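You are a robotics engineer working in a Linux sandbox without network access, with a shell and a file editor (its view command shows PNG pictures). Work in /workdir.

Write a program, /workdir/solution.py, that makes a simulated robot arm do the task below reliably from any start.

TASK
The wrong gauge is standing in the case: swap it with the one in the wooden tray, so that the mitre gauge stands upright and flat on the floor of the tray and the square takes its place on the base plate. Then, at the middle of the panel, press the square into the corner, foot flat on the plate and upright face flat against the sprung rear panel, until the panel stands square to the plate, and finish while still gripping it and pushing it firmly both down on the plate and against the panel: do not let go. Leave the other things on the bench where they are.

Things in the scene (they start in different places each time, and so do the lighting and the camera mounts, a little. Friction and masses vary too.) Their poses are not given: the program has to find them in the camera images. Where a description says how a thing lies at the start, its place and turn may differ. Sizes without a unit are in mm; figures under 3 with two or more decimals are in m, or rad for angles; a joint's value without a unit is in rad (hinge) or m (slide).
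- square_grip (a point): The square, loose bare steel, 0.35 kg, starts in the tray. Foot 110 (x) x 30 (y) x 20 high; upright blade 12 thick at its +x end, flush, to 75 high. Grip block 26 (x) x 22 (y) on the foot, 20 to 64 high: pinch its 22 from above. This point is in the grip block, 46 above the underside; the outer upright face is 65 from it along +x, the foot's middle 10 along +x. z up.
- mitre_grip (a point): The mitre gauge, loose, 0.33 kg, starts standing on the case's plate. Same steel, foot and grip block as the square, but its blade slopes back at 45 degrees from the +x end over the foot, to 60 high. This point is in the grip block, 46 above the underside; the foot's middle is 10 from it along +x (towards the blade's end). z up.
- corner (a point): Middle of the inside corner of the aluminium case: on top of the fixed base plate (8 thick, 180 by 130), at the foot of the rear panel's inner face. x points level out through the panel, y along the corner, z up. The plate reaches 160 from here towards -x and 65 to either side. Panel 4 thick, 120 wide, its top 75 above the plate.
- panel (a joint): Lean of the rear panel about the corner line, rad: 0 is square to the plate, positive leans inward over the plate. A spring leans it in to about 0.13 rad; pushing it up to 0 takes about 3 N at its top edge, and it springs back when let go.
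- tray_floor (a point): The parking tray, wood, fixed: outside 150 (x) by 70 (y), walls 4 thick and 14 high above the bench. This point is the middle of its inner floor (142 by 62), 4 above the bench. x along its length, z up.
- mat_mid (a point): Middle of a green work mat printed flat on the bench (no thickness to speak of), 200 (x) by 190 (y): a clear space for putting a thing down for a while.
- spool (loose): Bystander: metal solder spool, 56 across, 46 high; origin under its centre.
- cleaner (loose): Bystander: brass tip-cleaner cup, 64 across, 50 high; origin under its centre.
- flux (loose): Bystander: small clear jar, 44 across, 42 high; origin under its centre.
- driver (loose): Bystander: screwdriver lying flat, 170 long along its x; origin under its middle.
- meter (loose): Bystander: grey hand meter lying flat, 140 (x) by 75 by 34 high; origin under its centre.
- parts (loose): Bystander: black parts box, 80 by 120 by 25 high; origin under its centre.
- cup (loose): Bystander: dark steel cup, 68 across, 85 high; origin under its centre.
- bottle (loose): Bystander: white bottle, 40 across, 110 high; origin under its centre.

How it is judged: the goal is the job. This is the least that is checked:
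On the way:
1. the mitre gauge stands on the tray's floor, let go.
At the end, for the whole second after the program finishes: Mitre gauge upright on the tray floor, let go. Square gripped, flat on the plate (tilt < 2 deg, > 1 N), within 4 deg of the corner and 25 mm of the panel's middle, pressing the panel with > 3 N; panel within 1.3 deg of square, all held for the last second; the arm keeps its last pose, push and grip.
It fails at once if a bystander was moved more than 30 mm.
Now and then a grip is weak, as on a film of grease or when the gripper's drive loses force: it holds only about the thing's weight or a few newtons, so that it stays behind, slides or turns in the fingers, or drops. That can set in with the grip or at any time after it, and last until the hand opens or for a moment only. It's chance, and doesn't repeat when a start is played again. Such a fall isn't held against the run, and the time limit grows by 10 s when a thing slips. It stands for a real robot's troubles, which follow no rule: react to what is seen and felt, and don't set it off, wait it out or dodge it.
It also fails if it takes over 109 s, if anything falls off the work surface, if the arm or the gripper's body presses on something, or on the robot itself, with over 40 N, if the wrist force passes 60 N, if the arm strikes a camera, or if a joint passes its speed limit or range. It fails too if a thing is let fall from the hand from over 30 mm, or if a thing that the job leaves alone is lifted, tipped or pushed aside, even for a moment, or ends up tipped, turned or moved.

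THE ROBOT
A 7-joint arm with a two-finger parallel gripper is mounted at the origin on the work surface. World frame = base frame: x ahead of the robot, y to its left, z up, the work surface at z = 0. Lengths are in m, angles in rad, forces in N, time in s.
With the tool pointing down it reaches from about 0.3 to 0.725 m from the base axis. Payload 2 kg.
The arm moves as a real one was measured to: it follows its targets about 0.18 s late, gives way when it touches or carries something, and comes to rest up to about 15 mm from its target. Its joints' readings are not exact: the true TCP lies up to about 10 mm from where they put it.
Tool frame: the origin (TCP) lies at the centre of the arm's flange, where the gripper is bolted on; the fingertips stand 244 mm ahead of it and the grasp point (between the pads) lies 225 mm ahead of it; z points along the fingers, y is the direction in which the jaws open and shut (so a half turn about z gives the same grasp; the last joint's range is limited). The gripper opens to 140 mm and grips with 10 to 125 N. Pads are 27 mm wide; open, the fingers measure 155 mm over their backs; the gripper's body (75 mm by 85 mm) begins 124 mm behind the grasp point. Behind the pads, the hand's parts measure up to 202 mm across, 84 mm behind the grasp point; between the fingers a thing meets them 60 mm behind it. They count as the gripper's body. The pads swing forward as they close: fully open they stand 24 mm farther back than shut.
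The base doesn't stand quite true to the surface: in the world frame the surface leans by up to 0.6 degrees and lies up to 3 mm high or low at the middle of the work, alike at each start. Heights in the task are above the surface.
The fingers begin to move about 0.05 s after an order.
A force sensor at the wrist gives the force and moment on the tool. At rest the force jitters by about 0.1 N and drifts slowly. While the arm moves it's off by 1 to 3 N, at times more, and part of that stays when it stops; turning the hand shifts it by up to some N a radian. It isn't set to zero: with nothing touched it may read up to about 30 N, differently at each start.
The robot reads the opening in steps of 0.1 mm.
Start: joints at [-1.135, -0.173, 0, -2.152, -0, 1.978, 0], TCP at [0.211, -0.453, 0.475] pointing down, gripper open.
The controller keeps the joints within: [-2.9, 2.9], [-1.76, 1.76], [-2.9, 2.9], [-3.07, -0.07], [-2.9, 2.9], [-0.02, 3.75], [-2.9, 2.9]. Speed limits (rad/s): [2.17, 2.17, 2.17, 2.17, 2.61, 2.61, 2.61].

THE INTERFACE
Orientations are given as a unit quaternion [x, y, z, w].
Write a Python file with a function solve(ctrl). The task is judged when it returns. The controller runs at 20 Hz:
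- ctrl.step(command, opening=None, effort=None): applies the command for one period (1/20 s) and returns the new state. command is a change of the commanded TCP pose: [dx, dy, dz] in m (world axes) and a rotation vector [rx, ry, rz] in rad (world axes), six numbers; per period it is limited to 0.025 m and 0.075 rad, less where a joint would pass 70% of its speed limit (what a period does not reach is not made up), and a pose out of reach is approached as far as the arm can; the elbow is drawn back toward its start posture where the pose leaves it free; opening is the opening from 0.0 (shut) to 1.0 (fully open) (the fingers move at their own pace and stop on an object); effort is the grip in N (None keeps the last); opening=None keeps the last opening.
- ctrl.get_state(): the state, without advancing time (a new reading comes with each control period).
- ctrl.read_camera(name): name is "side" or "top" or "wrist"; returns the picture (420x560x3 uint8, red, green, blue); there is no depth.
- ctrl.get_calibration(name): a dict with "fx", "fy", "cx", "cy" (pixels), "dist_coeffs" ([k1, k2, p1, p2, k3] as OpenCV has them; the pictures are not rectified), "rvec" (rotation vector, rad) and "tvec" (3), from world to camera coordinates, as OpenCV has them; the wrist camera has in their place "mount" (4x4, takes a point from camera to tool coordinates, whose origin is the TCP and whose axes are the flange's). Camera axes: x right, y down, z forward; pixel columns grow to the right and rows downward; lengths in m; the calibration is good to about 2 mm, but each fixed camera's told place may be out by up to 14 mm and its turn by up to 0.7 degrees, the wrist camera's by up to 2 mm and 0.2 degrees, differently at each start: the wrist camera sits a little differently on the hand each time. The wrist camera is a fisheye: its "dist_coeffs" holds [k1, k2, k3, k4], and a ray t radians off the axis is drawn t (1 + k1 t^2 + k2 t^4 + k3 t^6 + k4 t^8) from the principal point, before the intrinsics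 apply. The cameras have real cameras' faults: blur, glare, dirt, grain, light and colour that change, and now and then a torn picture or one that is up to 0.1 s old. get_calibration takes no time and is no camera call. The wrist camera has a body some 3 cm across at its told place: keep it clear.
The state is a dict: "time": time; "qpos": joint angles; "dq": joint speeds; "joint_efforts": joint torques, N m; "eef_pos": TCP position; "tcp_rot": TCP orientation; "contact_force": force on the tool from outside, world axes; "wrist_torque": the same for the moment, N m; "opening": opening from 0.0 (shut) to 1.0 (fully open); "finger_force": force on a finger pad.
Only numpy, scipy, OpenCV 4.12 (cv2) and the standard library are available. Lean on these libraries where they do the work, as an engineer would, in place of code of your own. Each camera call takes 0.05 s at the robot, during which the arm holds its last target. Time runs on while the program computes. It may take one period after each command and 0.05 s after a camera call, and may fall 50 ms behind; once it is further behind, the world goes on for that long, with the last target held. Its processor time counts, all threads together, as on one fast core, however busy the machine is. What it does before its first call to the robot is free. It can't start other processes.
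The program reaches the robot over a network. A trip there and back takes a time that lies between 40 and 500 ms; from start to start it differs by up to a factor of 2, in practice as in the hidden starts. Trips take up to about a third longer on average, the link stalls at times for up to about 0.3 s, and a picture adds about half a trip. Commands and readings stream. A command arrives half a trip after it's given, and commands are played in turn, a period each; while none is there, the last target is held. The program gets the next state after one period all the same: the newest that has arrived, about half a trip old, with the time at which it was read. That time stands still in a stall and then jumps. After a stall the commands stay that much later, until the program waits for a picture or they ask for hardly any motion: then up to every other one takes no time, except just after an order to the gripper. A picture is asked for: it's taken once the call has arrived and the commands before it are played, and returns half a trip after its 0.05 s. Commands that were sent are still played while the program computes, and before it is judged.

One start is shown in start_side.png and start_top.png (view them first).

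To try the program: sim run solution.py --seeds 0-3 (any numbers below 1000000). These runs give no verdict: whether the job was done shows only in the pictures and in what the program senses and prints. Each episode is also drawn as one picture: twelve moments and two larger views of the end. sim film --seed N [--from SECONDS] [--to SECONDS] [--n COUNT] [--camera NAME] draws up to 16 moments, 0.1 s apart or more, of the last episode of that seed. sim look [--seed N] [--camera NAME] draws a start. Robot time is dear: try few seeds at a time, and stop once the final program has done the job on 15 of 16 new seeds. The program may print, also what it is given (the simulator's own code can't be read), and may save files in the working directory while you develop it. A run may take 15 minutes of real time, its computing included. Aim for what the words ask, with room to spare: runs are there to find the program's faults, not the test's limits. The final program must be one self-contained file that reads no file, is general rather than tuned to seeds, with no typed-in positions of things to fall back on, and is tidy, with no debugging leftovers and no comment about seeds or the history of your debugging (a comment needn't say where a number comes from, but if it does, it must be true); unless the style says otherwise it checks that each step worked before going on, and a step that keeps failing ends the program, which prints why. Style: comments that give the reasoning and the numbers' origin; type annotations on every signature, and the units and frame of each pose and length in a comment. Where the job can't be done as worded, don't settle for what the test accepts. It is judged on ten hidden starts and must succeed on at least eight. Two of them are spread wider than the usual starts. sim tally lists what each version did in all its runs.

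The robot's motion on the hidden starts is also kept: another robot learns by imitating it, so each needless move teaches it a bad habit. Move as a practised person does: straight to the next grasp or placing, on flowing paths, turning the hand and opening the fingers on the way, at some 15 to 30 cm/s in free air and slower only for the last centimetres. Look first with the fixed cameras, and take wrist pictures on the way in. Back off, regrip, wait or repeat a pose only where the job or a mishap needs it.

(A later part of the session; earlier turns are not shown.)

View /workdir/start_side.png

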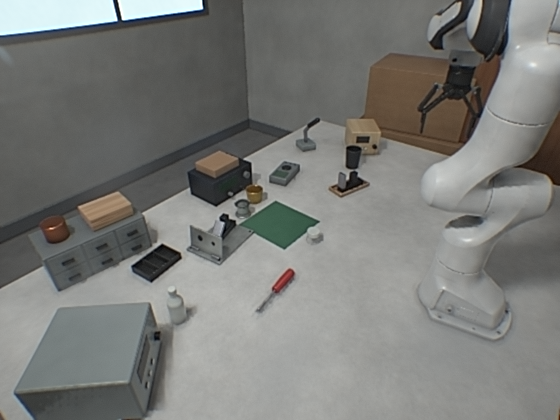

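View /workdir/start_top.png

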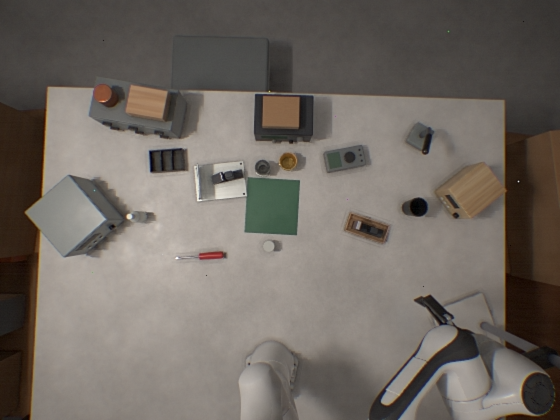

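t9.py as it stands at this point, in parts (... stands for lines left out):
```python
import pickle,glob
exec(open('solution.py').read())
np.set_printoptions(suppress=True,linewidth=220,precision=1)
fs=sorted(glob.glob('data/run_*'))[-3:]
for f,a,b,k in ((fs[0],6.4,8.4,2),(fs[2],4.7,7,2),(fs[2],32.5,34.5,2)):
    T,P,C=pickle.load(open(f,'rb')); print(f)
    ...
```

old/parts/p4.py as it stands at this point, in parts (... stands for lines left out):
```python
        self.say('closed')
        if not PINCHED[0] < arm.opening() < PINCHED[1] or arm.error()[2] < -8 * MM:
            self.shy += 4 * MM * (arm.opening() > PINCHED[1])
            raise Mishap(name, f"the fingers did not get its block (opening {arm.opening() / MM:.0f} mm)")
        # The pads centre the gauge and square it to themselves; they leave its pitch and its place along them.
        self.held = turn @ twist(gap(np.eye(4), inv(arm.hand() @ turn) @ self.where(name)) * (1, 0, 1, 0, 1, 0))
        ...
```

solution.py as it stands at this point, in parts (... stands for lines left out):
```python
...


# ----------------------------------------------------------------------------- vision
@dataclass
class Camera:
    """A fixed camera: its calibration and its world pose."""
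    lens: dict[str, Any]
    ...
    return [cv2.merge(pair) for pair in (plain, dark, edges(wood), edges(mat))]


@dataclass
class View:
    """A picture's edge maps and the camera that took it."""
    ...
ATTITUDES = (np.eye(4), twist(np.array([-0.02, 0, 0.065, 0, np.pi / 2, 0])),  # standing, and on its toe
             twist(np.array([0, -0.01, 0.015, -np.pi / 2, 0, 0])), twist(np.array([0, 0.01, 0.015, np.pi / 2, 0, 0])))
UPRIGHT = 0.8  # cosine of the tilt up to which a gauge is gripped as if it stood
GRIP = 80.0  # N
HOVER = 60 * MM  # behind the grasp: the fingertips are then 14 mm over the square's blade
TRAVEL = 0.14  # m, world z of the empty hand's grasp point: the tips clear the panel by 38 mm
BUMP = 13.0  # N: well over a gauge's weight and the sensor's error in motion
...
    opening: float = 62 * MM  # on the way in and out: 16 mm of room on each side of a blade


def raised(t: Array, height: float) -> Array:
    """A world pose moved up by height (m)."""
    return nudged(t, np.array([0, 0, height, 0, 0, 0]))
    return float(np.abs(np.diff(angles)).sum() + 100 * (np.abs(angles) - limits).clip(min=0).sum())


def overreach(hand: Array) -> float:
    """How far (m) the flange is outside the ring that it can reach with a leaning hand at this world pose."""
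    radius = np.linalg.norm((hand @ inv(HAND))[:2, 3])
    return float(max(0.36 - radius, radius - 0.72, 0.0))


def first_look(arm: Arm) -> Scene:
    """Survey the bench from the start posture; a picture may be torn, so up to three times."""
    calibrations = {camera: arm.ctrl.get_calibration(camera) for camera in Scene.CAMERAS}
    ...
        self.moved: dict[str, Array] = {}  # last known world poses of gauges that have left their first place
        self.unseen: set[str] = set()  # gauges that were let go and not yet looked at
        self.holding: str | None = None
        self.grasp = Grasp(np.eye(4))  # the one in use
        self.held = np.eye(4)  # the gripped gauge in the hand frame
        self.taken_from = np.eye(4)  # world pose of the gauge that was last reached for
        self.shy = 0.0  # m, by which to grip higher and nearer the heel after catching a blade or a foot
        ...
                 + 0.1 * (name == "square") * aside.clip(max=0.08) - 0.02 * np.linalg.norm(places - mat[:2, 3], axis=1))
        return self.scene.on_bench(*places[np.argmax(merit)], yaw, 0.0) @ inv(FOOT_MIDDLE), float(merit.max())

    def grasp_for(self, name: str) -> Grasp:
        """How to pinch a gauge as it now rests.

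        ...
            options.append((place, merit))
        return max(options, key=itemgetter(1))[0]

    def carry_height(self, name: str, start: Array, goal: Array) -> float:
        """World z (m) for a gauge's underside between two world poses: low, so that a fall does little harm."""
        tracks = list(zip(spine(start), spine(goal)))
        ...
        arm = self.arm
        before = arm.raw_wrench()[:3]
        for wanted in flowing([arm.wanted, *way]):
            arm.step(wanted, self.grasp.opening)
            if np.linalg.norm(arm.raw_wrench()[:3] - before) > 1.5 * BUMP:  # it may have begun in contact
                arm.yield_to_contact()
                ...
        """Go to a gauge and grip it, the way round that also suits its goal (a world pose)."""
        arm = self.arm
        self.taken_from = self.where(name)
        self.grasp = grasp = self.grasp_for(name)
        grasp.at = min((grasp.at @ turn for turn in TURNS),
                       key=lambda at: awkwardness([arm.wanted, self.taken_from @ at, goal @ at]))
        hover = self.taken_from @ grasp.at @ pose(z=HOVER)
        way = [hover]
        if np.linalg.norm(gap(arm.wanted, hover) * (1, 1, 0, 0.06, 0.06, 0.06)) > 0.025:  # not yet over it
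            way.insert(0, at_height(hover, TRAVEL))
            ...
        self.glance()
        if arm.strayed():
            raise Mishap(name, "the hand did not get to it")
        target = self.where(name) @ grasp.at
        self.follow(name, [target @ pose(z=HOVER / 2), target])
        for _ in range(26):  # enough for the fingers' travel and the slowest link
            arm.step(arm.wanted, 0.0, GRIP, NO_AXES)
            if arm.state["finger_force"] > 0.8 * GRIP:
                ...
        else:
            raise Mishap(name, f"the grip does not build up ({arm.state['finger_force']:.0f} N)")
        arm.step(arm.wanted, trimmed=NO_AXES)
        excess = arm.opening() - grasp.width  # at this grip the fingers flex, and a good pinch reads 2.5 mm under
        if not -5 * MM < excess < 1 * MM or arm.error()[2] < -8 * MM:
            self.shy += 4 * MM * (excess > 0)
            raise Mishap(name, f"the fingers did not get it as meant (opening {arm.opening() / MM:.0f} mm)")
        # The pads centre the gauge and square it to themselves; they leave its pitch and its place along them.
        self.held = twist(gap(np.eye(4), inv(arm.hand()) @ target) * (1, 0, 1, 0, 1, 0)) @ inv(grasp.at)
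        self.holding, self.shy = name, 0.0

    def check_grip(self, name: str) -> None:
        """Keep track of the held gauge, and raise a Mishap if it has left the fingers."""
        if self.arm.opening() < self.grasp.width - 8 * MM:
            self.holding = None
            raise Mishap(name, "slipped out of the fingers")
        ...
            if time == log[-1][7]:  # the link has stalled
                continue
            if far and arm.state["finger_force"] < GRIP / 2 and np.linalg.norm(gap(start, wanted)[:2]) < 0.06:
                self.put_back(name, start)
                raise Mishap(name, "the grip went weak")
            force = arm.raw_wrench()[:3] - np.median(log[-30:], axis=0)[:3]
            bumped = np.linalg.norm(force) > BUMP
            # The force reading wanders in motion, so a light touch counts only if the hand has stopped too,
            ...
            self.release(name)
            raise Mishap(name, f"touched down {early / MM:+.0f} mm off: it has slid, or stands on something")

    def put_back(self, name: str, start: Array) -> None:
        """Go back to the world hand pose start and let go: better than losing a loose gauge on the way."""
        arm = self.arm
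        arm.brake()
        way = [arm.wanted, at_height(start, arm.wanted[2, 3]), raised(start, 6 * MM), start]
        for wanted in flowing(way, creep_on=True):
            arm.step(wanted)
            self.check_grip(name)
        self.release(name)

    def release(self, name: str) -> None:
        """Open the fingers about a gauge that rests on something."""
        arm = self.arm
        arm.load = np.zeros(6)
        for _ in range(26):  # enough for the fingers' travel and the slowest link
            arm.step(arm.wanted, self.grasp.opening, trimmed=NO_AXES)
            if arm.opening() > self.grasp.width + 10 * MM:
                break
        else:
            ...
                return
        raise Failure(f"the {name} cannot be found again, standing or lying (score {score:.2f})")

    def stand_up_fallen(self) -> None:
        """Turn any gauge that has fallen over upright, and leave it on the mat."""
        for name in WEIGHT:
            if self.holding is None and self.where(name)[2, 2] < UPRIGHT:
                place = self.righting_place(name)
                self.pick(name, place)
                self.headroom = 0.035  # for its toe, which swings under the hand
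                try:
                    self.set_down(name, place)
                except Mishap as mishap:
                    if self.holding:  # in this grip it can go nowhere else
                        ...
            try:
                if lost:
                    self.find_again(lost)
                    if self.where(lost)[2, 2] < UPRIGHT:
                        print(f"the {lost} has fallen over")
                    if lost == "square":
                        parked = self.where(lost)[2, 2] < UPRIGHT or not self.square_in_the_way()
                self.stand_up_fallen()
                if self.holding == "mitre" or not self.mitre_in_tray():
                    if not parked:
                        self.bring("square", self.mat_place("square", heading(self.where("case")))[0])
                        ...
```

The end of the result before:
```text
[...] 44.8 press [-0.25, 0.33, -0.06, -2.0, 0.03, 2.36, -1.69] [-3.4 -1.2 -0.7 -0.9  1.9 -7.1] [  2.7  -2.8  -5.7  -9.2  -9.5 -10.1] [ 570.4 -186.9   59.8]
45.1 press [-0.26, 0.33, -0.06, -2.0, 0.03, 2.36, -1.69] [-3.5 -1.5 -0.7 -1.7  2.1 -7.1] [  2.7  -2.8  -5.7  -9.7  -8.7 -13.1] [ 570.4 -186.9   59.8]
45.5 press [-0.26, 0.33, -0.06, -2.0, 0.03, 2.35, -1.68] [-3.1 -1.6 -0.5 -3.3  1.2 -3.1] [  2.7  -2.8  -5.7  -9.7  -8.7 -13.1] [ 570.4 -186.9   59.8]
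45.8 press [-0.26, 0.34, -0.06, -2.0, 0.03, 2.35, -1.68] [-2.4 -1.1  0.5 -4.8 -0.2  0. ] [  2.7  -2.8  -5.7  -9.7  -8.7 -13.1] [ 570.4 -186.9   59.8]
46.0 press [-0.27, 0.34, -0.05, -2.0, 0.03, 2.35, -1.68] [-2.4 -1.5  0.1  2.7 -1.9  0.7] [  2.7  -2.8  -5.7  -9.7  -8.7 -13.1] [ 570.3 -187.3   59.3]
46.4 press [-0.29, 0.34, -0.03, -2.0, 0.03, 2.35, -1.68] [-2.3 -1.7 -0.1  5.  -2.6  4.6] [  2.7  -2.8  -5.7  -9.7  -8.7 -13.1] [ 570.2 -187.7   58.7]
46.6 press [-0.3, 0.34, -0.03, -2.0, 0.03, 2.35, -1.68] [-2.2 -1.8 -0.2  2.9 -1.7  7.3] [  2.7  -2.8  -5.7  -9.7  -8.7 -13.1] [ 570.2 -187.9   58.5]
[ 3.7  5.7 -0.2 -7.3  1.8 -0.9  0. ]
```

```bash
cd /workdir && cat > t12.py <<'EOF'
import pickle,glob,sys
exec(open('solution.py').read())
np.set_printoptions(suppress=True,linewidth=220,precision=1)
for f in [sorted(glob.glob('data/run_*'))[int(i)] for i in sys.argv[1:]]:
    T,P,C=pickle.load(open(f,'rb')); print(f)
    sc=Scene(C['cal'],{'top':P[0][2],'side':P[1][2]}); sc.values=C['values'];sc.names=C['names']; case=sc.start_pose('case'); out,along,up=case[:3,:3].T
    held=inv(T[-1][1])@C['moved']['square']; k=[i for i,x in enumerate(T) if x[-1]=='press'][0]
    for st,h,w,sent,trim,tare,ph in T[k-12::3]+T[-1:]:
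        W=np.r_[st['contact_force'],st['wrist_torque']]-T[-1][5]; p=(h@held@FOOT_MIDDLE)[:3,3]; M=W[3:]+np.cross(apply(h,Arm.SENSOR)-p,W[:3])
        print('%.2f'%st['time'],ph,np.array([-W[:3]@out,W[:3]@along,W[:3]@up]),'bears %.0f'%(-(M@along+.225)/max(W[:3]@up,5)*1e3),'Mx %.2f Mz %.2f'%(M@out,M@up),gap(np.eye(4),inv(case)@h@held@TOE)*1e3,'want pitch %.0f'%(gap(np.eye(4),inv(case)@w@held)[4]*1e3))
EOF
python t12.py -2 -1 -6
```

```text
data/run_1799225120595751404.pkl
42.80 set_down [ 0.  -0.1 -0.2] bears -44 Mx 0.03 Mz 0.01 [-23.2   0.8   9.1   0.7  -0.9   2.9] want pitch 0
42.97 set_down [-0.  0. -0.] bears -46 Mx -0.01 Mz -0.00 [-23.3  -0.2   6.6  -1.4  -2.    2.3] want pitch 0
43.10 set_down [ 0.1  0.  -0.2] bears -41 Mx -0.02 Mz 0.01 [-23.4  -0.7   3.9  -2.2  -3.    1.7] want pitch 0
43.25 set_down [0.6 1.2 4.7] bears 39 Mx 0.09 Mz 0.08 [-23.7  -0.9   3.3  -2.6  -4.6   0.6] want pitch 0
43.41 press [0.6 1.  5.2] bears 27 Mx 0.16 Mz 0.09 [-23.7  -0.9   3.2  -2.6  -6.8  -0.5] want pitch 0
43.57 press [0.5 1.  6.4] bears 20 Mx 0.28 Mz 0.11 [-23.8  -0.9   3.1  -2.9  -7.8  -0.2] want pitch 0
43.67 press [0.2 1.1 4.4] bears 25 Mx 0.14 Mz 0.08 [-23.8  -0.9   3.3  -3.3  -8.5   0.3] want pitch 0
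43.86 press [1.6 0.7 3.5] bears 10 Mx 0.14 Mz 0.07 [-23.3  -0.9   3.5  -3.   -2.4   4.4] want pitch 0
43.98 press [1.9 0.9 3.3] bears 13 Mx 0.07 Mz 0.07 [-23.2  -0.9   3.5  -2.7   2.9   5.8] want pitch 0
44.16 press [2.1 0.1 2.8] bears -4 Mx 0.05 Mz 0.03 [-21.7  -1.3   3.6  -2.4   7.9   5.4] want pitch 0
44.31 press [2.  0.1 2.3] bears -2 Mx 0.01 Mz 0.03 [-14.6  -2.1   3.6  -2.4   6.6   4.5] want pitch 0
44.44 press [2.7 0.  2.6] bears 25 Mx 0.09 Mz 0.01 [-6.5 -2.6  3.5 -2.1  2.8  4. ] want pitch 0
44.61 press [3.8 0.6 2.6] bears 46 Mx 0.12 Mz 0.05 [-1.2 -3.   3.5 -2.1  0.5  3.5] want pitch 0
44.75 press [4.5 0.2 2.3] bears 61 Mx 0.11 Mz 0.00 [ 1.3 -3.   3.5 -2.  -0.8  6.1] want pitch 0
44.89 press [7.6 0.9 3.7] bears 26 Mx -0.05 Mz -0.07 [ 2.1 -2.9  3.7 -1.8 -1.3  7.2] want pitch 0
45.06 press [9.2 1.  4.4] bears 62 Mx 0.04 Mz -0.05 [ 2.3 -2.9  3.7 -1.8 -1.7  7.3] want pitch 0
45.22 press [9.  1.1 4.6] bears 37 Mx 0.01 Mz -0.06 [ 2.3 -2.9  3.7 -1.7 -2.3  6.7] want pitch 0
45.37 press [9.2 0.7 5.1] bears 44 Mx -0.05 Mz -0.09 [ 2.4 -2.8  3.7 -1.2 -2.9  5. ] want pitch 0
45.52 press [9.4 0.2 6.9] bears 38 Mx -0.05 Mz -0.11 [ 2.3 -2.6  3.4 -0.2 -3.5  2.1] want pitch 0
45.66 press [ 9.7 -0.5 10.6] bears 47 Mx -0.04 Mz -0.11 [ 2.  -2.4  2.9  0.7 -4.1  0.4] want pitch 0
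45.81 press [ 9.8 -1.2 13.2] bears 51 Mx -0.09 Mz -0.11 [ 1.8 -2.2  2.6  1.3 -4.8 -0.3] want pitch -1
45.97 press [10.2 -1.  13.5] bears 51 Mx -0.12 Mz -0.10 [ 1.8 -2.2  2.6  1.2 -5.5 -0.7] want pitch -6
46.10 press [10.2 -1.2 13.3] bears 52 Mx -0.01 Mz -0.09 [ 1.9 -2.2  2.6  1.2 -6.  -0.9] want pitch -10
46.26 press [10.1 -1.6 14.4] bears 48 Mx 0.06 Mz -0.05 [ 1.8 -2.2  2.5  1.4 -9.5 -2.9] want pitch -15
46.42 press [ 9.8 -0.9 14.6] bears 35 Mx -0.04 Mz 0.01 [  1.9  -2.3   2.7   1.2 -13.4  -5.7] want pitch -19
46.57 press [ 9.7 -0.8 15.1] bears 26 Mx 0.00 Mz 0.09 [  2.   -2.4   2.8   1.  -16.1  -7.4] want pitch -21
46.71 press [10.  -1.2 15.3] bears 27 Mx 0.09 Mz 0.11 [  2.2  -2.4   3.    0.8 -19.2  -7.3] want pitch -21
46.76 press [ 9.9 -1.3 15.4] bears 23 Mx 0.15 Mz 0.10 [  2.2  -2.4   3.    0.7 -20.2  -7.3] want pitch -21
data/run_1799225175692985185.pkl
49.27 set_down [-0.1 -0.1  0.4] bears -55 Mx 0.01 Mz 0.01 [-28.3  -0.3   7.    0.8   2.2  -4.6] want pitch 0
49.39 set_down [ 0.2 -0.2  0. ] bears -32 Mx 0.08 Mz -0.00 [-28.1  -1.2   5.2  -1.6   2.5  -4.4] want pitch 0
49.53 set_down [ 0.1  0.2 -0.1] bears -40 Mx -0.07 Mz 0.00 [-27.9  -1.9   2.4  -3.8   3.2  -3.9] want pitch 0
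49.72 set_down [2.2 1.4 5.4] bears 9 Mx -0.07 Mz 0.05 [-27.7  -2.3  -0.4  -5.    4.2  -4.1] want pitch 0
49.83 press [2.8 2.1 7.6] bears 29 Mx -0.10 Mz 0.10 [-27.8  -2.3  -0.6  -5.2   4.7  -4.6] want pitch 0
50.00 press [3.1 2.2 9.2] bears 21 Mx -0.03 Mz 0.11 [-27.9  -2.3  -0.7  -5.2   5.1  -4.3] want pitch 0
50.17 press [3.2 2.4 9.2] bears 32 Mx -0.07 Mz 0.11 [-27.9  -2.3  -0.7  -5.    5.   -4. ] want pitch 0
50.18 press [2.5 2.  7.5] bears 30 Mx -0.06 Mz 0.10 [-27.8  -2.3  -0.6  -5.    4.8  -4. ] want pitch 0
50.46 press [ 1.6 -0.1  1.3] bears 19 Mx 0.01 Mz -0.00 [-25.2  -1.7  -0.1  -1.9   7.   -6.2] want pitch 0
50.60 press [ 1.3 -0.1  0.9] bears -4 Mx 0.03 Mz 0.00 [-21.5  -1.5  -0.1  -0.9   8.1  -3.5] want pitch 0
50.75 press [ 1.6 -0.2  0.3] bears 29 Mx 0.05 Mz 0.00 [-16.8  -1.6  -0.1  -0.9   8.3   0.6] want pitch 0
50.92 press [ 2.3 -0.1  0.8] bears 36 Mx -0.04 Mz -0.00 [-7.9 -1.4 -0.1 -1.7  4.   5.6] want pitch 0
51.02 press [ 2.5 -0.5  1.2] bears -2 Mx 0.05 Mz -0.02 [-3.7 -1.4  0.1 -1.5  2.1  6.6] want pitch 0
51.21 press [ 6.  -0.2  0.9] bears 39 Mx -0.07 Mz -0.03 [-2.1 -1.2  0.3  0.4  1.4  5.1] want pitch 0
51.36 press [ 8.8 -0.2  2.4] bears 53 Mx -0.10 Mz 0.06 [-1.9 -1.2  0.4  1.2  0.4  3.7] want pitch 0
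51.48 press [11.2 -0.   3.4] bears 72 Mx -0.06 Mz 0.14 [-1.6 -1.2  0.5  1.7 -0.7  2.4] want pitch 0
51.66 press [11.1  0.2  3.3] bears 64 Mx -0.07 Mz 0.16 [-1.6 -1.2  0.5  2.5 -1.4  0.9] want pitch 0
51.82 press [11.9  0.3  5.6] bears 91 Mx 0.03 Mz 0.19 [-1.7 -1.2  0.3  2.9 -1.2  0.2] want pitch 0
51.95 press [12.3  0.8  9.3] bears 73 Mx -0.10 Mz 0.21 [-2.  -1.1 -0.1  3.6 -0.9  0. ] want pitch 0
52.09 press [12.5  0.9 13.2] bears 54 Mx -0.10 Mz 0.22 [-2.2 -1.  -0.4  4.2 -0.9 -0.1] want pitch -1
52.27 press [12.7  1.4 16.4] bears 40 Mx -0.14 Mz 0.22 [-2.3 -1.  -0.5  4.4 -0.7 -0.2] want pitch -5
52.38 press [13.1  1.7 17.8] bears 40 Mx -0.15 Mz 0.22 [-2.3 -1.  -0.5  4.4 -0.6 -0.2] want pitch -8
52.54 press [12.5  1.1 18.6] bears 24 Mx -0.14 Mz 0.13 [-2.3 -0.9 -0.5  4.8 -1.6  0.9] want pitch -11
52.70 press [11.6  1.1 18. ] bears 8 Mx -0.24 Mz 0.09 [-1.9 -0.7 -0.1  4.9 -8.5  1.6] want pitch -11
52.86 press [10.6  1.  18. ] bears -8 Mx -0.20 Mz 0.08 [ -1.8  -0.7   0.    4.4 -11.4   1.7] want pitch -11
52.91 press [10.4  0.7 18.3] bears -10 Mx -0.08 Mz 0.08 [ -1.8  -0.7   0.1   4.3 -12.3   1.7] want pitch -11
data/run_1799224714572955073.pkl
24.84 set_down [-0.2 -0.1  0.1] bears -56 Mx 0.02 Mz 0.01 [-24.    0.4   6.6  -0.6  -0.9   5.5] want pitch -0
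25.02 set_down [ 0.2  0.1 -0.1] bears -35 Mx -0.01 Mz -0.01 [-24.3  -0.4   3.3  -2.   -1.5   5.1] want pitch -0
25.14 set_down [0.1 2.5 4.7] bears -142 Mx 0.04 Mz -0.05 [-24.1  -0.9   1.   -2.7  -2.4   5.1] want pitch -0
25.32 set_down [-0.9  2.   8.4] bears -62 Mx 0.12 Mz -0.05 [-24.   -0.9   1.   -3.   -3.8   4.6] want pitch -0
25.47 press [-1.2  2.6 10.2] bears -64 Mx 0.09 Mz -0.08 [-24.   -0.9   1.   -3.5  -5.    4.3] want pitch -0
25.62 press [-1.3  2.9 11.8] bears -55 Mx 0.15 Mz -0.09 [-23.9  -0.9   1.   -3.6  -5.4   4.8] want pitch -0
25.77 press [-0.5  0.9  4. ] bears -71 Mx 0.04 Mz -0.04 [-24.1  -1.    1.3  -3.8  -5.    4. ] want pitch -0
25.90 press [2.  0.1 3.5] bears -47 Mx 0.13 Mz 0.02 [-23.9  -1.1   0.9  -2.   -0.6   1.9] want pitch -0
26.07 press [1.7 0.  2.4] bears 1 Mx 0.05 Mz 0.03 [-21.6  -1.4   0.6  -1.1   5.4   0. ] want pitch -0
26.21 press [ 1.5 -0.2  2.5] bears -8 Mx 0.11 Mz 0.02 [-15.5  -1.8   0.6  -1.    5.2  -1.2] want pitch -0
26.35 press [ 1.5 -0.8  1.7] bears -36 Mx 0.30 Mz 0.01 [-7.3 -2.   0.6 -0.5  1.8 -1.4] want pitch -0
26.50 press [ 2.9 -0.1  2.1] bears -16 Mx 0.04 Mz 0.01 [-2.  -2.   0.8 -0.1 -0.2 -1.3] want pitch -0
26.66 press [4.1 1.2 3.6] bears -20 Mx -0.01 Mz 0.07 [-0.1 -2.1  0.8 -0.  -1.2  0.1] want pitch -0
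26.78 press [7.1 1.3 4.5] bears -2 Mx 0.01 Mz 0.03 [ 0.7 -2.1  0.8  0.3 -1.7  1.1] want pitch -0
26.96 press [9.  0.9 4.5] bears 25 Mx 0.12 Mz 0.01 [ 0.8 -2.1  0.8  0.4 -1.8  1.4] want pitch -0
27.11 press [9.3 1.3 4.7] bears 36 Mx 0.05 Mz 0.04 [ 0.8 -2.1  0.8  0.4 -2.   1.2] want pitch -0
27.26 press [9.7 0.5 5.2] bears 35 Mx 0.04 Mz 0.02 [ 0.9 -2.   0.8  0.6 -2.5  1.1] want pitch -0
27.42 press [9.7 0.4 9.6] bears 10 Mx 0.08 Mz 0.05 [ 1.  -1.8  0.6  0.8 -3.   0.9] want pitch -0
27.56 press [ 9.6  0.4 13.8] bears 1 Mx 0.19 Mz 0.04 [ 1.1 -1.7  0.5  0.9 -3.4  0.8] want pitch -0
27.70 press [ 9.7  0.8 15.1] bears 1 Mx 0.11 Mz 0.05 [ 1.1 -1.7  0.5  1.  -3.8  0.7] want pitch -0
27.86 press [ 9.7  0.7 15.8] bears -1 Mx 0.16 Mz 0.07 [ 1.2 -1.7  0.5  0.8 -4.2  0.5] want pitch -0
28.01 press [ 9.7  0.9 16.1] bears -4 Mx 0.13 Mz 0.08 [ 1.2 -1.7  0.5  0.8 -4.6  0.3] want pitch -0
28.03 press [10.   1.  16.2] bears 3 Mx 0.10 Mz 0.07 [ 1.2 -1.7  0.5  0.7 -4.6  0.3] want pitch -0
```

```bash
cd /workdir && python - <<'EOF'
s=open('solution.py').read()
def sub(a,b):
    global s
    assert s.count(a)==1,(s.count(a),a); s=s.replace(a,b)
def cut(a,b,new=''):
    global s
    i=s.index(a); j=s.index(b,i); s=s[:i]+new+s[j:]
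cut('@dataclass\nclass Grasp','def raised')
sub('''GRIP = 80.0  # N
''','''BLOCK = 22 * MM  # between the pinched faces
OPEN = 62 * MM  # 16 mm of room on each side of a blade
GRIP = 80.0  # N
''')
sub('''        self.grasp = Grasp(np.eye(4))  # the one in use
''','''        self.grasp = np.eye(4)  # where the hand frame is meant to be, in the gauge's frame
''')
cut('def overreach','def first_look','''def overreach(hand: Array) -> float:
    """How far (m) the wrist, 0.33 m up a leaning hand with this world pose, is too near the base or too far out."""
    radius = np.linalg.norm((hand @ pose(z=0.33))[:2, 3])
    return float(max(0.32 - radius, radius - 0.74, 0.0))


''')
cut('    def grasp_for','    def carry_height','''    def grasp_for(self, name: str) -> Array:
        """The hand frame, in a gauge's frame, for pinching its block as it now rests."""
        up = self.where(name)[2, :3]  # the vertical, in the gauge's frame
        if up[2] > UPRIGHT:
            return pose(-self.shy, 0, self.shy) @ ON_BLOCK[name]
        # On its toe: the hand leans 45 degrees towards the block's top, and as far the other way once it stands.
        grasp = ON_BLOCK[name] @ twist(np.array([0, 0, 0, 0, -np.pi / 4, 0]))
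        if up[0] > -UPRIGHT:
            raise Failure(f"the {name} lies on its side, where the fingers cannot get round its block")
        if overreach(self.where(name) @ grasp) > 0:
            raise Failure(f"the {name} has tipped onto its toe where the leaning hand cannot reach it")
        return grasp

    def righting_place(self, name: str) -> Array:
        """World pose on the mat at which to stand a tipped gauge up, with room for the leaning hand."""
        grasp = self.grasp_for(name)
        tall = np.vstack([self.panel_line(), spine(self.where(OTHER[name]))])
        options = []
        for yaw in heading(self.where("mat")) + np.arange(8) * np.pi / 4:
            place, merit = self.mat_place(name, yaw)
            knuckles = (place @ grasp @ pose(z=0.07))[:2, 3]
            merit += min(0.0, np.linalg.norm(tall - knuckles, axis=1).min() - 0.11)  # the hand is 0.2 m across
            merit -= 2 * overreach(place @ grasp)
            merit -= 0.01 * min(awkwardness([t @ grasp @ turn for t in (self.where(name), place)]) for turn in TURNS)
            options.append((place, merit))
        return max(options, key=itemgetter(1))[0]

''')
cut('''        self.grasp = grasp = self.grasp_for''','''        way = [hover]''','''        self.grasp = min((self.grasp_for(name) @ turn for turn in TURNS),
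                         key=lambda grasp: awkwardness([arm.wanted, self.taken_from @ grasp, goal @ grasp]))
        hover = self.taken_from @ self.grasp @ pose(z=HOVER)
''')
sub('''        target = self.where(name) @ grasp.at
        self.follow(name, [target @ pose(z=HOVER / 2), target])
''','''        target = self.where(name) @ self.grasp
        self.follow(name, [target @ pose(z=HOVER / 2), target])
        self.pinch(name)

    def pinch(self, name: str) -> None:
        """Close the fingers on the block of the gauge between them."""
        arm = self.arm
''')
sub('''arm.opening() - grasp.width  #''','''arm.opening() - BLOCK  #''')
sub('''the fingers did not get it as meant''','''the fingers did not get its block''')
sub('''        self.held = twist(gap(np.eye(4), inv(arm.hand()) @ target) * (1, 0, 1, 0, 1, 0)) @ inv(grasp.at)
''','''        miss = gap(np.eye(4), inv(arm.hand()) @ self.where(name) @ self.grasp)
        self.held = twist(miss * (1, 0, 1, 0, 1, 0)) @ inv(self.grasp)
''')
s=s.replace('self.grasp.width','BLOCK').replace('self.grasp.opening','OPEN')
sub('''                self.put_back(name, start)
                raise Mishap(name, "the grip went weak")
''','''                self.put_back(name, start)
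                raise Mishap(name, "the grip went weak, so it was put back")
''')
cut('    def put_back','    def release','''    def put_back(self, name: str, start: Array) -> None:
        """Go back to the world hand pose start and let go: better than losing a loose gauge on the way."""
        arm = self.arm
        arm.load = np.zeros(6)  # it may have stayed behind
        arm.brake()
        barely_left = arm.wanted[2, 3] < start[2, 3] + 0.025
        way = [arm.wanted, at_height(start, arm.wanted[2, 3]), raised(start, 3 * MM), raised(start, -3 * MM)]
        for wanted in flowing(way, creep_on=True):
            arm.step(wanted)
            self.check_grip(name)
        self.release(name)
        if barely_left:  # then it stands as it stood, and can be gripped anew without a look
            self.moved[name] = start @ self.held
            self.unseen.remove(name)
            self.pinch(name)

''')
cut('    def stand_up_fallen','    def run(','''    def stand_up(self, name: str) -> None:
        """Turn a gauge that has tipped onto its toe upright, and leave it on the mat."""
        place = self.righting_place(name)
        self.pick(name, place)
        self.headroom = 0.035  # for the toe, which swings under the hand
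        try:
            self.set_down(name, place)
        except Mishap as mishap:
            if self.holding:  # in this grip it can go nowhere else
                raise Failure(f"{mishap}, while it was being stood up") from None
            raise
        self.release(name)

''')
cut('''                    if self.where(lost)[2, 2] < UPRIGHT:
''','''                if self.holding == "mitre" or''','''                for name in WEIGHT:
                    if self.where(name)[2, 2] < UPRIGHT:
                        print(f"the {name} has fallen over")
                        self.stand_up(name)
                if not self.holding and "square" in self.moved:
                    parked = not self.square_in_the_way()
''')
open('solution.py','w').write(s)
EOF
sed -n '/^WEIGHT = /,$p' solution.py
```

```text
WEIGHT = {"square": 3.4, "mitre": 3.2}  # N
OTHER = {"square": "mitre", "mitre": "square"}
BALANCE = {"square": 16 * MM, "mitre": 14 * MM}  # centre of mass ahead of the grip point, from the shapes
# Hand frame in the gauge's frame. The mitre's wider blade ends close to the block, so its grasp keeps back.
ON_BLOCK = {"square": pose(0, 0, 48 * MM), "mitre": pose(-7 * MM, 0, 48 * MM)}
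TURNS = (np.eye(4), pose(yaw=np.pi))  # the two ways round
# How a dropped gauge may rest: its pose in the frame of one that stands in the same place.
ATTITUDES = (np.eye(4), twist(np.array([-0.02, 0, 0.065, 0, np.pi / 2, 0])),  # standing, and on its toe
             twist(np.array([0, -0.01, 0.015, -np.pi / 2, 0, 0])), twist(np.array([0, 0.01, 0.015, np.pi / 2, 0, 0])))
UPRIGHT = 0.8  # cosine of the tilt up to which a gauge is gripped as if it stood
BLOCK = 22 * MM  # between the pinched faces
OPEN = 62 * MM  # 16 mm of room on each side of a blade
GRIP = 80.0  # N
HOVER = 60 * MM  # behind the grasp: the fingertips are then 14 mm over the square's blade
TRAVEL = 0.14  # m, world z of the empty hand's grasp point: the tips clear the panel by 38 mm
BUMP = 13.0  # N: well over a gauge's weight and the sensor's error in motion
STANDOFF = 25 * MM  # from the toe to the corner when the square is set down; the panel overhangs 10 mm of it
PUSH, PRESS = 10.0, 12.0  # N on the panel and down on the plate: firm, and over the sensor's error by far
SPRING = 3.0  # N at the panel's top edge
TRIES = 6  # mishaps after which the job is given up


class Mishap(Exception):
    """A step with a gauge went wrong in a way that another try may mend."""

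    def __init__(self, gauge: str, what: str) -> None:
        super().__init__(f"{gauge}: {what}")
        self.gauge = gauge


def raised(t: Array, height: float) -> Array:
    """A world pose moved up by height (m)."""
    return nudged(t, np.array([0, 0, height, 0, 0, 0]))


def at_height(t: Array, z: float) -> Array:
    """A world pose moved to world z (m)."""
    return raised(t, z - t[2, 3])


def distance_to_segment(points: Array, a: Array, b: Array) -> Array:
    """Distance of points from the segment ab, all in the same units and frame."""
    share = np.clip((points - a) @ (b - a) / ((b - a) @ (b - a) + 1e-12), 0, 1)
    return np.linalg.norm(points - a - share[..., None] * (b - a), axis=-1)


def spine(gauge: Array) -> Array:
    """World x and y (m) of five points from heel to toe of a gauge with this world pose."""
    return apply(gauge, np.linspace((-0.045, 0, 0), (0.065, 0, 0), 5))[:, :2]


def distance_to_gauge(points: Array, gauge: Array) -> Array:
    """Level distance (m) of world points (x and y, m) from the spine of a gauge with this world pose."""
    return distance_to_segment(points, *spine(gauge)[[0, -1]])


def awkwardness(hands: Sequence[Array]) -> float:
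    """How far (rad) the last joint turns through these world hand poses, and much more if it nears its stop."""
    angles = np.array([wrist_angle(hand) for hand in hands])
    # The joint's range is 2.9 rad; its angle is known less well for a tilted hand.
    limits = np.array([2.75 if hand[2, 2] > UPRIGHT else 2.3 for hand in hands])
    return float(np.abs(np.diff(angles)).sum() + 100 * (np.abs(angles) - limits).clip(min=0).sum())


def overreach(hand: Array) -> float:
    """How far (m) the wrist, 0.33 m up a leaning hand with this world pose, is too near the base or too far out."""
    radius = np.linalg.norm((hand @ pose(z=0.33))[:2, 3])
    return float(max(0.32 - radius, radius - 0.74, 0.0))


def first_look(arm: Arm) -> Scene:
    """Survey the bench from the start posture; a picture may be torn, so up to three times."""
    calibrations = {camera: arm.ctrl.get_calibration(camera) for camera in Scene.CAMERAS}
    for _ in range(3):
        scene = Scene(calibrations, {camera: arm.picture(camera) for camera in Scene.CAMERAS})
        try:
            scene.survey(arm.state["qpos"], arm.opening())
        except Failure as why:
            print(why)
        else:
            arm.set_joint_zeros(scene.values[Scene.JOINTS])
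            return scene
    raise Failure("the bench cannot be made out in the pictures")


class Job:
    """Square to the mat, mitre to the tray, square into the corner."""

    def __init__(self, arm: Arm, scene: Scene) -> None:
        self.arm, self.scene = arm, scene
        self.moved: dict[str, Array] = {}  # last known world poses of gauges that have left their first place
        self.unseen: set[str] = set()  # gauges that were let go and not yet looked at
        self.holding: str | None = None
        self.grasp = np.eye(4)  # where the hand frame is meant to be, in the gauge's frame
        self.held = np.eye(4)  # the gripped gauge in the hand frame
        self.taken_from = np.eye(4)  # world pose of the gauge that was last reached for
        self.shy = 0.0  # m, by which to grip higher and nearer the heel after catching a blade or a foot
        self.headroom = 0.0  # m, added to the carrying height

    # ---- knowing
    def where(self, name: str) -> Array:
        """World pose of a thing."""
        return self.moved[name] if name in self.moved else self.scene.start_pose(name)

    def standing(self, t: Array) -> Array:
        """The world pose of a gauge that stands flat on whatever lies under the world pose t."""
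        middle = (t @ FOOT_MIDDLE)[:3, 3]
        height = 0.0
        for name in ("case", "tray"):
            base = MODELS[name].corners[:8, :2]
            place = apply(inv(self.where(name)), middle)[:2]
            if (base.min(axis=0) < place).all() and (place < base.max(axis=0)).all():
                height = HEIGHT[name]
        return self.scene.on_bench(*t[:2, 3], heading(t), height)

    def mitre_in_tray(self) -> bool:
        """Whether the mitre is upright with all of its foot 3 mm inside the walls, and so flat on the floor."""
        mitre = inv(self.where("tray")) @ self.where("mitre")
        foot = apply(mitre, MODELS["mitre"].corners[:8])
        return bool(mitre[2, 2] > 0.99 and abs(mitre[2, 3]) < 6 * MM and (np.abs(foot[:, :2]) < (0.068, 0.028)).all())

    def square_in_the_way(self) -> bool:
        """Whether the square stands too near the mitre or the tray for the fingers to work there."""
        places = (self.where("mitre"), self.where("tray") @ inv(FOOT_MIDDLE))
        return any(distance_to_gauge(spine(self.where("square")), place).min() < 0.065 for place in places)

    def panel_line(self) -> Array:
        """World x and y (m) of points along the leaning panel, at half its height."""
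        return apply(self.where("case"), np.linspace((-5 * MM, -0.06, 0), (-5 * MM, 0.06, 0), 13))[:, :2]

    def around(self, name: str) -> list[Placed]:
        """What may hide a gauge from a camera."""
        hand = (hand_model(self.arm.opening()), self.arm.hand() @ inv(HAND))
        return [hand, (MODELS["case"], self.where("case")), (MODELS[OTHER[name]], self.where(OTHER[name]))]

    # ---- choosing
    def mat_place(self, name: str, yaw: float) -> tuple[Array, float]:
        """World pose with this heading (rad) for a gauge on clear green, and its merit (m of room)."""
        plan, mat = self.scene.plan, self.where("mat")
        red, green, blue = cv2.split(cv2.GaussianBlur(plan.image.astype(np.float32), (0, 0), 1.0))
        greenness = (green - (red + blue) / 2) / (green + 25)
        inside = (np.abs((plan.places - mat[:2, 3]) @ mat[:2, :2]) < (0.1, 0.095)).all(axis=2)
        clear = inside & (greenness > 0.3 * np.median(greenness[inside]))
        clear &= distance_to_gauge(plan.places, self.where(OTHER[name])) > 0.02
        room = cv2.distanceTransform(clear.astype(np.uint8), cv2.DIST_L2, 5) * plan.CELL
        cells = np.round(0.045 * np.array([np.cos(yaw), np.sin(yaw)]) / plan.CELL).astype(int)
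        ends = np.minimum(*(np.roll(room, sign * cells, axis=(1, 0)) for sign in (1, -1)))
        places = plan.places[inside]
        aside = distance_to_segment(places, self.where("mitre")[:2, 3], self.where("tray")[:2, 3])
        # The open fingers need 60 mm about the middle and the foot 30 mm about its ends.
        # Given that, the square had best stand aside from the mitre's way.
        merit = (np.minimum(room - 0.06, ends - 0.03).clip(max=0)[inside]
                 + 0.1 * (name == "square") * aside.clip(max=0.08) - 0.02 * np.linalg.norm(places - mat[:2, 3], axis=1))
        return self.scene.on_bench(*places[np.argmax(merit)], yaw, 0.0) @ inv(FOOT_MIDDLE), float(merit.max())

    def grasp_for(self, name: str) -> Array:
        """The hand frame, in a gauge's frame, for pinching its block as it now rests."""
        up = self.where(name)[2, :3]  # the vertical, in the gauge's frame
        if up[2] > UPRIGHT:
            return pose(-self.shy, 0, self.shy) @ ON_BLOCK[name]
        # On its toe: the hand leans 45 degrees towards the block's top, and as far the other way once it stands.
        grasp = ON_BLOCK[name] @ twist(np.array([0, 0, 0, 0, -np.pi / 4, 0]))
        if up[0] > -UPRIGHT:
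            raise Failure(f"the {name} lies on its side, where the fingers cannot get round its block")
        if overreach(self.where(name) @ grasp) > 0:
            raise Failure(f"the {name} has tipped onto its toe where the leaning hand cannot reach it")
        return grasp

    def righting_place(self, name: str) -> Array:
        """World pose on the mat at which to stand a tipped gauge up, with room for the leaning hand."""
        grasp = self.grasp_for(name)
        tall = np.vstack([self.panel_line(), spine(self.where(OTHER[name]))])
        options = []
        for yaw in heading(self.where("mat")) + np.arange(8) * np.pi / 4:
            place, merit = self.mat_place(name, yaw)
            knuckles = (place @ grasp @ pose(z=0.07))[:2, 3]
            merit += min(0.0, np.linalg.norm(tall - knuckles, axis=1).min() - 0.11)  # the hand is 0.2 m across
            merit -= 2 * overreach(place @ grasp)
            merit -= 0.01 * min(awkwardness([t @ grasp @ turn for t in (self.where(name), place)]) for turn in TURNS)
            options.append((place, merit))
        return max(options, key=itemgetter(1))[0]

    def carry_height(self, name: str, start: Array, goal: Array) -> float:
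        """World z (m) for a gauge's underside between two world poses: low, so that a fall does little harm."""
        tracks = list(zip(spine(start), spine(goal)))
        if max(np.linalg.norm(b - a) for a, b in tracks) < 0.03:  # a mere correction: over a tray wall at most
            return max(start[2, 3], goal[2, 3]) + 0.016 + self.headroom
        height = 0.072  # over the 50 mm cleaner and the other low things that may stand near the way
        # The panel's top is 83 mm high and a gauge's 75 mm. Only the toe is meant to come near the panel.
        for points, berths, clear in ((self.panel_line(), [0.035] * 4 + [0.017], 0.114),
                                      (spine(self.where(OTHER[name])), [0.05] * 5, 0.104)):
            if any(distance_to_segment(points, *track).min() < berth for track, berth in zip(tracks, berths)):
                height = max(height, clear)
        return height + self.headroom

    # ---- moving
    def follow(self, name: str, way: Sequence[Array]) -> None:
        """Move the empty, open hand through world poses, on an errand for a gauge."""
        arm = self.arm
        before = arm.raw_wrench()[:3]
        for wanted in flowing([arm.wanted, *way]):
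            arm.step(wanted, OPEN)
            if np.linalg.norm(arm.raw_wrench()[:3] - before) > 1.5 * BUMP:  # it may have begun in contact
                arm.yield_to_contact()
                raise Mishap(name, "the hand bumped into something")

    def glance(self) -> None:
        """One side picture: tie the hand to the camera here, and see that what was let go stands as it was left."""
        arm, scene = self.arm, self.scene
        maps = edge_maps(arm.picture("side"))
        if scene.sight_hand("side", maps, arm.state["qpos"], arm.opening(), 0.025):
            scene.reconcile()
            arm.set_joint_zeros(scene.values[Scene.JOINTS])
        view = View(scene.camera("side"), maps)
        for name in sorted(self.unseen):
            others = self.around(name)
            if Outline(view, MODELS[name], self.where(name), others).length > 60:  # pixels; less proves nothing
                self.unseen.remove(name)
                at, score = fit([view], MODELS[name], self.where(name), level_span(16 * MM, 0.1), others)
                # One slanting view is good to some 8 mm; within that, the hand that left it knows better.
                if score < SEEN or np.linalg.norm(gap(self.where(name), at)[:3]) > 13 * MM:
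                    raise Mishap(name, "does not stand where it was left")

    def pick(self, name: str, goal: Array) -> None:
        """Go to a gauge and grip it, the way round that also suits its goal (a world pose)."""
        arm = self.arm
        self.taken_from = self.where(name)
        self.grasp = min((self.grasp_for(name) @ turn for turn in TURNS),
                         key=lambda grasp: awkwardness([arm.wanted, self.taken_from @ grasp, goal @ grasp]))
        hover = self.taken_from @ self.grasp @ pose(z=HOVER)
        way = [hover]
        if np.linalg.norm(gap(arm.wanted, hover) * (1, 1, 0, 0.06, 0.06, 0.06)) > 0.025:  # not yet over it
            way.insert(0, at_height(hover, TRAVEL))
            if arm.wanted[2, 3] < TRAVEL:
                way.insert(0, at_height(arm.wanted, TRAVEL))
        self.follow(name, way)
        self.glance()
        if arm.strayed():
            raise Mishap(name, "the hand did not get to it")
        target = self.where(name) @ self.grasp
        self.follow(name, [target @ pose(z=HOVER / 2), target])
        self.pinch(name)

    def pinch(self, name: str) -> None:
        """Close the fingers on the block of the gauge between them."""
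        arm = self.arm
        for _ in range(26):  # enough for the fingers' travel and the slowest link
            arm.step(arm.wanted, 0.0, GRIP, NO_AXES)
            if arm.state["finger_force"] > 0.8 * GRIP:
                break
        else:
            raise Mishap(name, f"the grip does not build up ({arm.state['finger_force']:.0f} N)")
        arm.step(arm.wanted, trimmed=NO_AXES)
        excess = arm.opening() - BLOCK  # at this grip the fingers flex, and a good pinch reads 2.5 mm under
        if not -5 * MM < excess < 1 * MM or arm.error()[2] < -8 * MM:
            self.shy += 4 * MM * (excess > 0)
            raise Mishap(name, f"the fingers did not get its block (opening {arm.opening() / MM:.0f} mm)")
        # The pads centre the gauge and square it to themselves; they leave its pitch and its place along them.
        miss = gap(np.eye(4), inv(arm.hand()) @ self.where(name) @ self.grasp)
        self.held = twist(miss * (1, 0, 1, 0, 1, 0)) @ inv(self.grasp)
        self.holding, self.shy = name, 0.0

    def check_grip(self, name: str) -> None:
< truncated lines 264-290 >
...ying_way(name, goal), creep_on=True):
            arm.load += 0.4 * (np.r_[weight, np.cross(wanted[:3, :3] @ balance, weight)] - arm.load)
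            lowered += bool(np.linalg.norm(gap(wanted, target)[:2]) < 12 * MM
                            and wanted[2, 3] < min(arm.wanted[2, 3], target[2, 3] + 0.055))
            arm.step(wanted, trimmed=ALL_BUT_Z if lowered else ALL_AXES)
            self.check_grip(name)
            z, time = arm.hand()[2, 3], arm.state["time"]
            if time == log[-1][7]:  # the link has stalled
                continue
            if far and arm.state["finger_force"] < GRIP / 2 and np.linalg.norm(gap(start, wanted)[:2]) < 0.06:
                self.put_back(name, start)
                raise Mishap(name, "the grip went weak, so it was put back")
            force = arm.raw_wrench()[:3] - np.median(log[-30:], axis=0)[:3]
            bumped = np.linalg.norm(force) > BUMP
            # The force reading wanders in motion, so a light touch counts only if the hand has stopped too,
            # and is farther behind its order than the link's delay can explain.
            rise, took = (z, time) - log[-3:][0][6:]
            stopped = (lowered >= 10 and force[2] > 2.5 and abs(rise / took) < CREEP / 4
                       and z > arm.recent[0][2, 3] + 1 * MM)
            if (bumped or stopped) and lowered and z < target[2, 3] + 0.05:
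                break
            if bumped:
                arm.yield_to_contact()
                self.headroom += 0.03
                raise Mishap(name, "bumped into something on the way")
            log.append(np.r_[arm.raw_wrench(), z, time])
        else:
            raise Mishap(name, "met nothing to stand on")
        # The sensor's zero shifts with each move, so take it from the last slow millimetres in the air.
        in_air = [entry for entry in log if entry[6] > z + 1.2 * MM] or log[:1]
        arm.tare = np.median(in_air[-6:], axis=0)[:6]
        arm.restart(at_height(arm.wanted, z))
        early = z - target[2, 3]
        if abs(early) > 7 * MM:  # on a tray wall it would be 10 mm
            self.release(name)
            raise Mishap(name, f"touched down {early / MM:+.0f} mm off: it has slid, or stands on something")

    def put_back(self, name: str, start: Array) -> None:
        """Go back to the world hand pose start and let go: better than losing a loose gauge on the way."""
        arm = self.arm
        arm.load = np.zeros(6)  # it may have stayed behind
        arm.brake()
        barely_left = arm.wanted[2, 3] < start[2, 3] + 0.025
        way = [arm.wanted, at_height(start, arm.wanted[2, 3]), raised(start, 3 * MM), raised(start, -3 * MM)]
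        for wanted in flowing(way, creep_on=True):
            arm.step(wanted)
            self.check_grip(name)
        self.release(name)
        if barely_left:  # then it stands as it stood, and can be gripped anew without a look
            self.moved[name] = start @ self.held
            self.unseen.remove(name)
            self.pinch(name)

    def release(self, name: str) -> None:
        """Open the fingers about a gauge that rests on something."""
        arm = self.arm
        arm.load = np.zeros(6)
        for _ in range(26):  # enough for the fingers' travel and the slowest link
            arm.step(arm.wanted, OPEN, trimmed=NO_AXES)
            if arm.opening() > BLOCK + 10 * MM:
                break
        else:
            raise Failure("the fingers do not open")
        self.holding, self.headroom = None, 0.0
        self.moved[name] = self.standing(self.where(name))
        self.unseen.add(name)

    def bring(self, name: str, goal: Array) -> None:
        """Stand a gauge at a world pose, still gripped."""
        if self.holding != name:
            self.pick(name, goal)
        self.set_down(name, goal)

    def press(self) -> None:
        """Slide the standing square into the corner, then lean on it until it sits firm and flat.

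        The panel comes first, while the foot bears lightly: pressed down, it would stick short of the corner."""
        arm, case = self.arm, self.where("case")
        out, along, up = case[:3, :3].T
        start, carried = arm.wanted, arm.load.copy()
        way = -apply(inv(case), (start @ self.held @ TOE)[:3, 3])[0]  # m, from the toe to the corner

        def reaction(push: float, bear: float) -> Array:
            """World wrench at the grasp point when the square bears on the panel and the plate (N)."""
            spring = min(push, SPRING)  # at the blade's top; the rest goes into the corner
            forces = np.array([-spring * out, (spring - push) * out, bear * up])
            places = apply(self.held, np.array([(0.065, 0, 0.075), (0.065, 0, 0), (0.01, 0, 0)])) @ start[:3, :3].T
            return np.r_[forces.sum(axis=0), np.cross(places, forces).sum(axis=0)]

        aim = np.array([PUSH, PRESS + WEIGHT["square"]])
        extra, pitch = np.zeros(2), 0.0  # what feedback adds to the forces (N) and to the square's pitch (rad)
        home, steady = np.inf, 0  # when (s) the corner was felt; readings in a row that were good
        trouble = "does not settle firm and flat in the corner"
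        for t in np.arange(0, 7, PERIOD):
            slid = (1 - np.cos(np.pi * min(t / 0.9, 1))) / 2
            push, bear = np.interp(t, (0.4, 0.8, 1.2), (0, SPRING, aim[0])), np.interp(t - home, (0, 0.5), (1, aim[1]))
            arm.load = carried + reaction(push + extra[0], bear + extra[1])
            pivot = nudged(start @ self.held @ TOE, np.r_[out * way * slid, pitch * along])
            time = arm.state["time"]
            # Once the foot bears, the plate sets the hand's tilt and the panel its heading.
            arm.step(pivot @ inv(self.held @ TOE), trimmed=np.repeat([0, t < home + 0.25], 3))
            self.check_grip("square")
            square = self.where("square")
            beyond = apply(inv(case), (square @ TOE)[:3, 3])[0]  # m, of the toe past the corner
            sunk = (start[:3, 3] - arm.hand()[:3, 3]) @ up  # m
            if beyond > 10 * MM or sunk > 5 * MM or abs(pitch) > 0.07:
                trouble = "gives way in the fingers"
                break
            if t < 1.2 or arm.state["time"] == time:
                continue
            wrench = arm.wrench((square @ FOOT_MIDDLE)[:3, 3])
            felt = np.array([-wrench[:3] @ out, wrench[:3] @ up])
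            if t < home:
                # It is in the corner when it takes more than the spring and the foot's friction could give.
                if felt[0] - 0.6 * felt[1] > SPRING + 2:
                    home = t
                elif t > 1.8:
                    extra[0] = min(extra[0] + 0.3, 7)
            if t < home + 0.85:  # the readings show the full load only by then
                continue
            short = aim - felt
            extra = (extra + 0.1 * (short - short.clip(-1.5, 1.5))).clip(-5, 7)
            # Less the spring's share, the moment tells how far (m) ahead of its middle the foot bears.
            # Near the toe or the heel, 55 mm out, it may be tipped: rock it until the load moves inward.
            bears_at = -(wrench[3:] @ along + SPRING * 0.075) / max(felt[1], 5.0)
            pitch -= PERIOD * np.clip(1.2 * (bears_at - np.clip(bears_at, -0.025, 0.025)), -0.03, 0.03)
            good = ((np.abs(short) < (3, 5)).all() and abs(bears_at) < 0.04 and beyond > -10 * MM
                    and arm.state["finger_force"] > GRIP / 2)
            steady = steady + 1 if good else 0
            if steady >= 8:
                print(f"done: the square presses the panel with {felt[0]:.0f} N and the plate with {felt[1]:.0f} N")
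                return
        # Ease off and draw back before letting go, or the panel would fling the square back.
        arm.load = carried
        arm.yield_to_contact()
        for wanted in flowing([arm.wanted, nudged(start, np.r_[out * (way + max(beyond, 0) - STANDOFF), 0, 0, 0])]):
            arm.step(wanted, trimmed=NO_AXES)
        self.moved["square"] = case @ pose(-STANDOFF) @ inv(TOE)
        self.release("square")
        raise Mishap("square", trouble)

    # ---- mending
    def new_edges(self, name: str, camera: str, image: Array) -> list[Array]:
        """Edge maps for finding a gauge again, with the start's background and the other gauge toned down."""
        scene, seen_by = self.scene, self.scene.camera(camera)
        fixed = outside(seen_by, image.shape, [(MODELS[gauge], scene.start_pose(gauge)) for gauge in WEIGHT])
        free = outside(seen_by, image.shape, [(MODELS[OTHER[name]], self.where(OTHER[name]))])
        return [(now - 0.7 * fixed * first) * (0.3 + 0.7 * free)
                for now, first in zip(edge_maps(image), scene.first_maps[camera])]

    def search(self, name: str, images: dict[str, Array], last: Array) -> tuple[Array, float]:
        """World pose and score of a gauge that stands or lies somewhere near its way to the world pose last."""
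        scene, others = self.scene, self.around(name)
        maps = {camera: self.new_edges(name, camera, image) for camera, image in images.items()}
        plan = PlanView(images["top"], scene.camera("top"))
        fixed = np.all([distance_to_gauge(plan.places, scene.start_pose(gauge)) > 0.035 for gauge in WEIGHT], axis=0)
        plan.maps = [now - fixed[..., None] * first for now, first in zip(plan.maps, scene.plan.maps)]
        plan.open &= distance_to_segment(plan.places, self.taken_from[:2, 3], last[:2, 3]) < 0.15
        plan.open &= distance_to_gauge(plan.places, self.where(OTHER[name])) > 0.026
        bars = plan.rectangles((0.1, 0.028), DARK) + 0.5 * plan.rectangles((0.1, 0.028), PLAIN)

        def best_about(middles: Iterable[Array]) -> tuple[Array, float]:
            """The best fit in any attitude, with the gauge's middle near one of these world poses."""
            guesses = [self.standing(middle @ turn @ inv(FOOT_MIDDLE)) @ attitude
                       for middle in middles for turn in TURNS for attitude in ATTITUDES]
            return scene.best_of(name, maps, guesses, level_span(0.025, 0.3), others)

        flat = best_about([last @ FOOT_MIDDLE] + [pose(x, y, 0, yaw) for x, y, yaw in plan.peaks(bars, 7)])
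        # A fit in the wrong attitude still overlaps the gauge, so look again all round it.
        x, y = apply(flat[0], np.array([0.01, 0, 0.03]))[:2]
        along = flat[0][:2, 0 if abs(flat[0][2, 0]) < 0.7 else 2]
        middle = pose(x, y, 0, np.arctan2(along[1], along[0]))
        flat = max(flat, best_about(middle @ pose(shift) for shift in (-0.03, 0, 0.03)), key=itemgetter(1))
        # It may have come to rest on an edge of the tray or the plate.
        aslant = scene.best_of(name, maps, [flat[0]], np.array([4 * MM, 4 * MM, 6 * MM, 0.15, 0.15, 0.05]), others)
        return aslant if aslant[1] > flat[1] + 0.08 else flat

    def find_again(self, name: str) -> None:
        """Find a gauge that is not where it should be, starting from its last known place."""
        arm, scene, last = self.arm, self.scene, self.where(name)
        arm.brake()
        arm.load = np.zeros(6)
        self.unseen.discard(name)
        # Straight up, out of any contact, until the tips are just over a gauge.
        for wanted in flowing([arm.wanted, at_height(arm.wanted, max(arm.wanted[2, 3], 0.11))]):
            arm.step(wanted, OPEN)
        # Mostly it stands about where it left the hand, and the side camera shows that at once.
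        maps, others = self.new_edges(name, "side", arm.picture("side")), self.around(name)
        guesses = [self.standing(last), self.standing(self.taken_from)]
        at, score = scene.best_of(name, {"side": maps}, guesses, level_span(0.03, 0.25), others)
        in_sight = Outline(View(scene.camera("side"), maps), MODELS[name], at, others).length > 100  # pixels
        if score > 0.7 and in_sight and abs(gap(at, self.standing(at))[2]) < 2 * MM:
            self.moved[name] = at
            return
        # Draw in to 0.33 m from the base: from there the arm hides the bench from neither camera.
        x, y = 0.33 * arm.wanted[:2, 3] / np.linalg.norm(arm.wanted[:2, 3])
        self.follow(name, [at_height(arm.wanted, max(TRAVEL, arm.wanted[2, 3])), pose(x, y, 0.18, heading(arm.wanted))])
        for _ in range(3):
            at, score = self.search(name, {camera: arm.picture(camera) for camera in Scene.CAMERAS}, last)
            if score > 0.55:  # a search over so many poses also turns up middling scores by chance
                self.moved[name] = at
                return
        raise Failure(f"the {name} cannot be found again, standing or lying (score {score:.2f})")

    def stand_up(self, name: str) -> None:
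        """Turn a gauge that has tipped onto its toe upright, and leave it on the mat."""
        place = self.righting_place(name)
        self.pick(name, place)
        self.headroom = 0.035  # for the toe, which swings under the hand
        try:
            self.set_down(name, place)
        except Mishap as mishap:
            if self.holding:  # in this grip it can go nowhere else
                raise Failure(f"{mishap}, while it was being stood up") from None
            raise
        self.release(name)

    def run(self) -> None:
        """Do the job, taking up again after each mishap from how things then stand."""
        lost: str | None = None
        parked = False  # whether the square is out of the mitre's way
        for _ in range(TRIES):
            try:
                if lost:
                    self.find_again(lost)
                for name in WEIGHT:
                    if self.where(name)[2, 2] < UPRIGHT:
                        print(f"the {name} has fallen over")
                        self.stand_up(name)
                if not self.holding and "square" in self.moved:
                    parked = not self.square_in_the_way()
                if self.holding == "mitre" or not self.mitre_in_tray():
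                    if not parked:
                        self.bring("square", self.mat_place("square", heading(self.where("case")))[0])
                        self.release("square")
                        parked = True
                    tray = self.where("tray")
                    turn = TURNS[int(tray[:3, 0] @ self.where("mitre")[:3, 0] < 0)]
                    self.bring("mitre", tray @ turn @ inv(FOOT_MIDDLE))
                    self.release("mitre")
                self.bring("square", self.where("case") @ pose(-STANDOFF) @ inv(TOE))
                self.press()
                return
            except Mishap as mishap:
                print(f"at {self.arm.state['time']:.1f} s, {mishap}")
                lost = None if self.holding else mishap.gauge
        raise Failure(f"{TRIES} tries have gone wrong")


def solve(ctrl: Any) -> None:
    """Do the job, or print why it cannot be done."""
    arm = Arm(ctrl)
    try:
        Job(arm, first_look(arm)).run()
    except Failure as why:
        print("stopped:", why)
```

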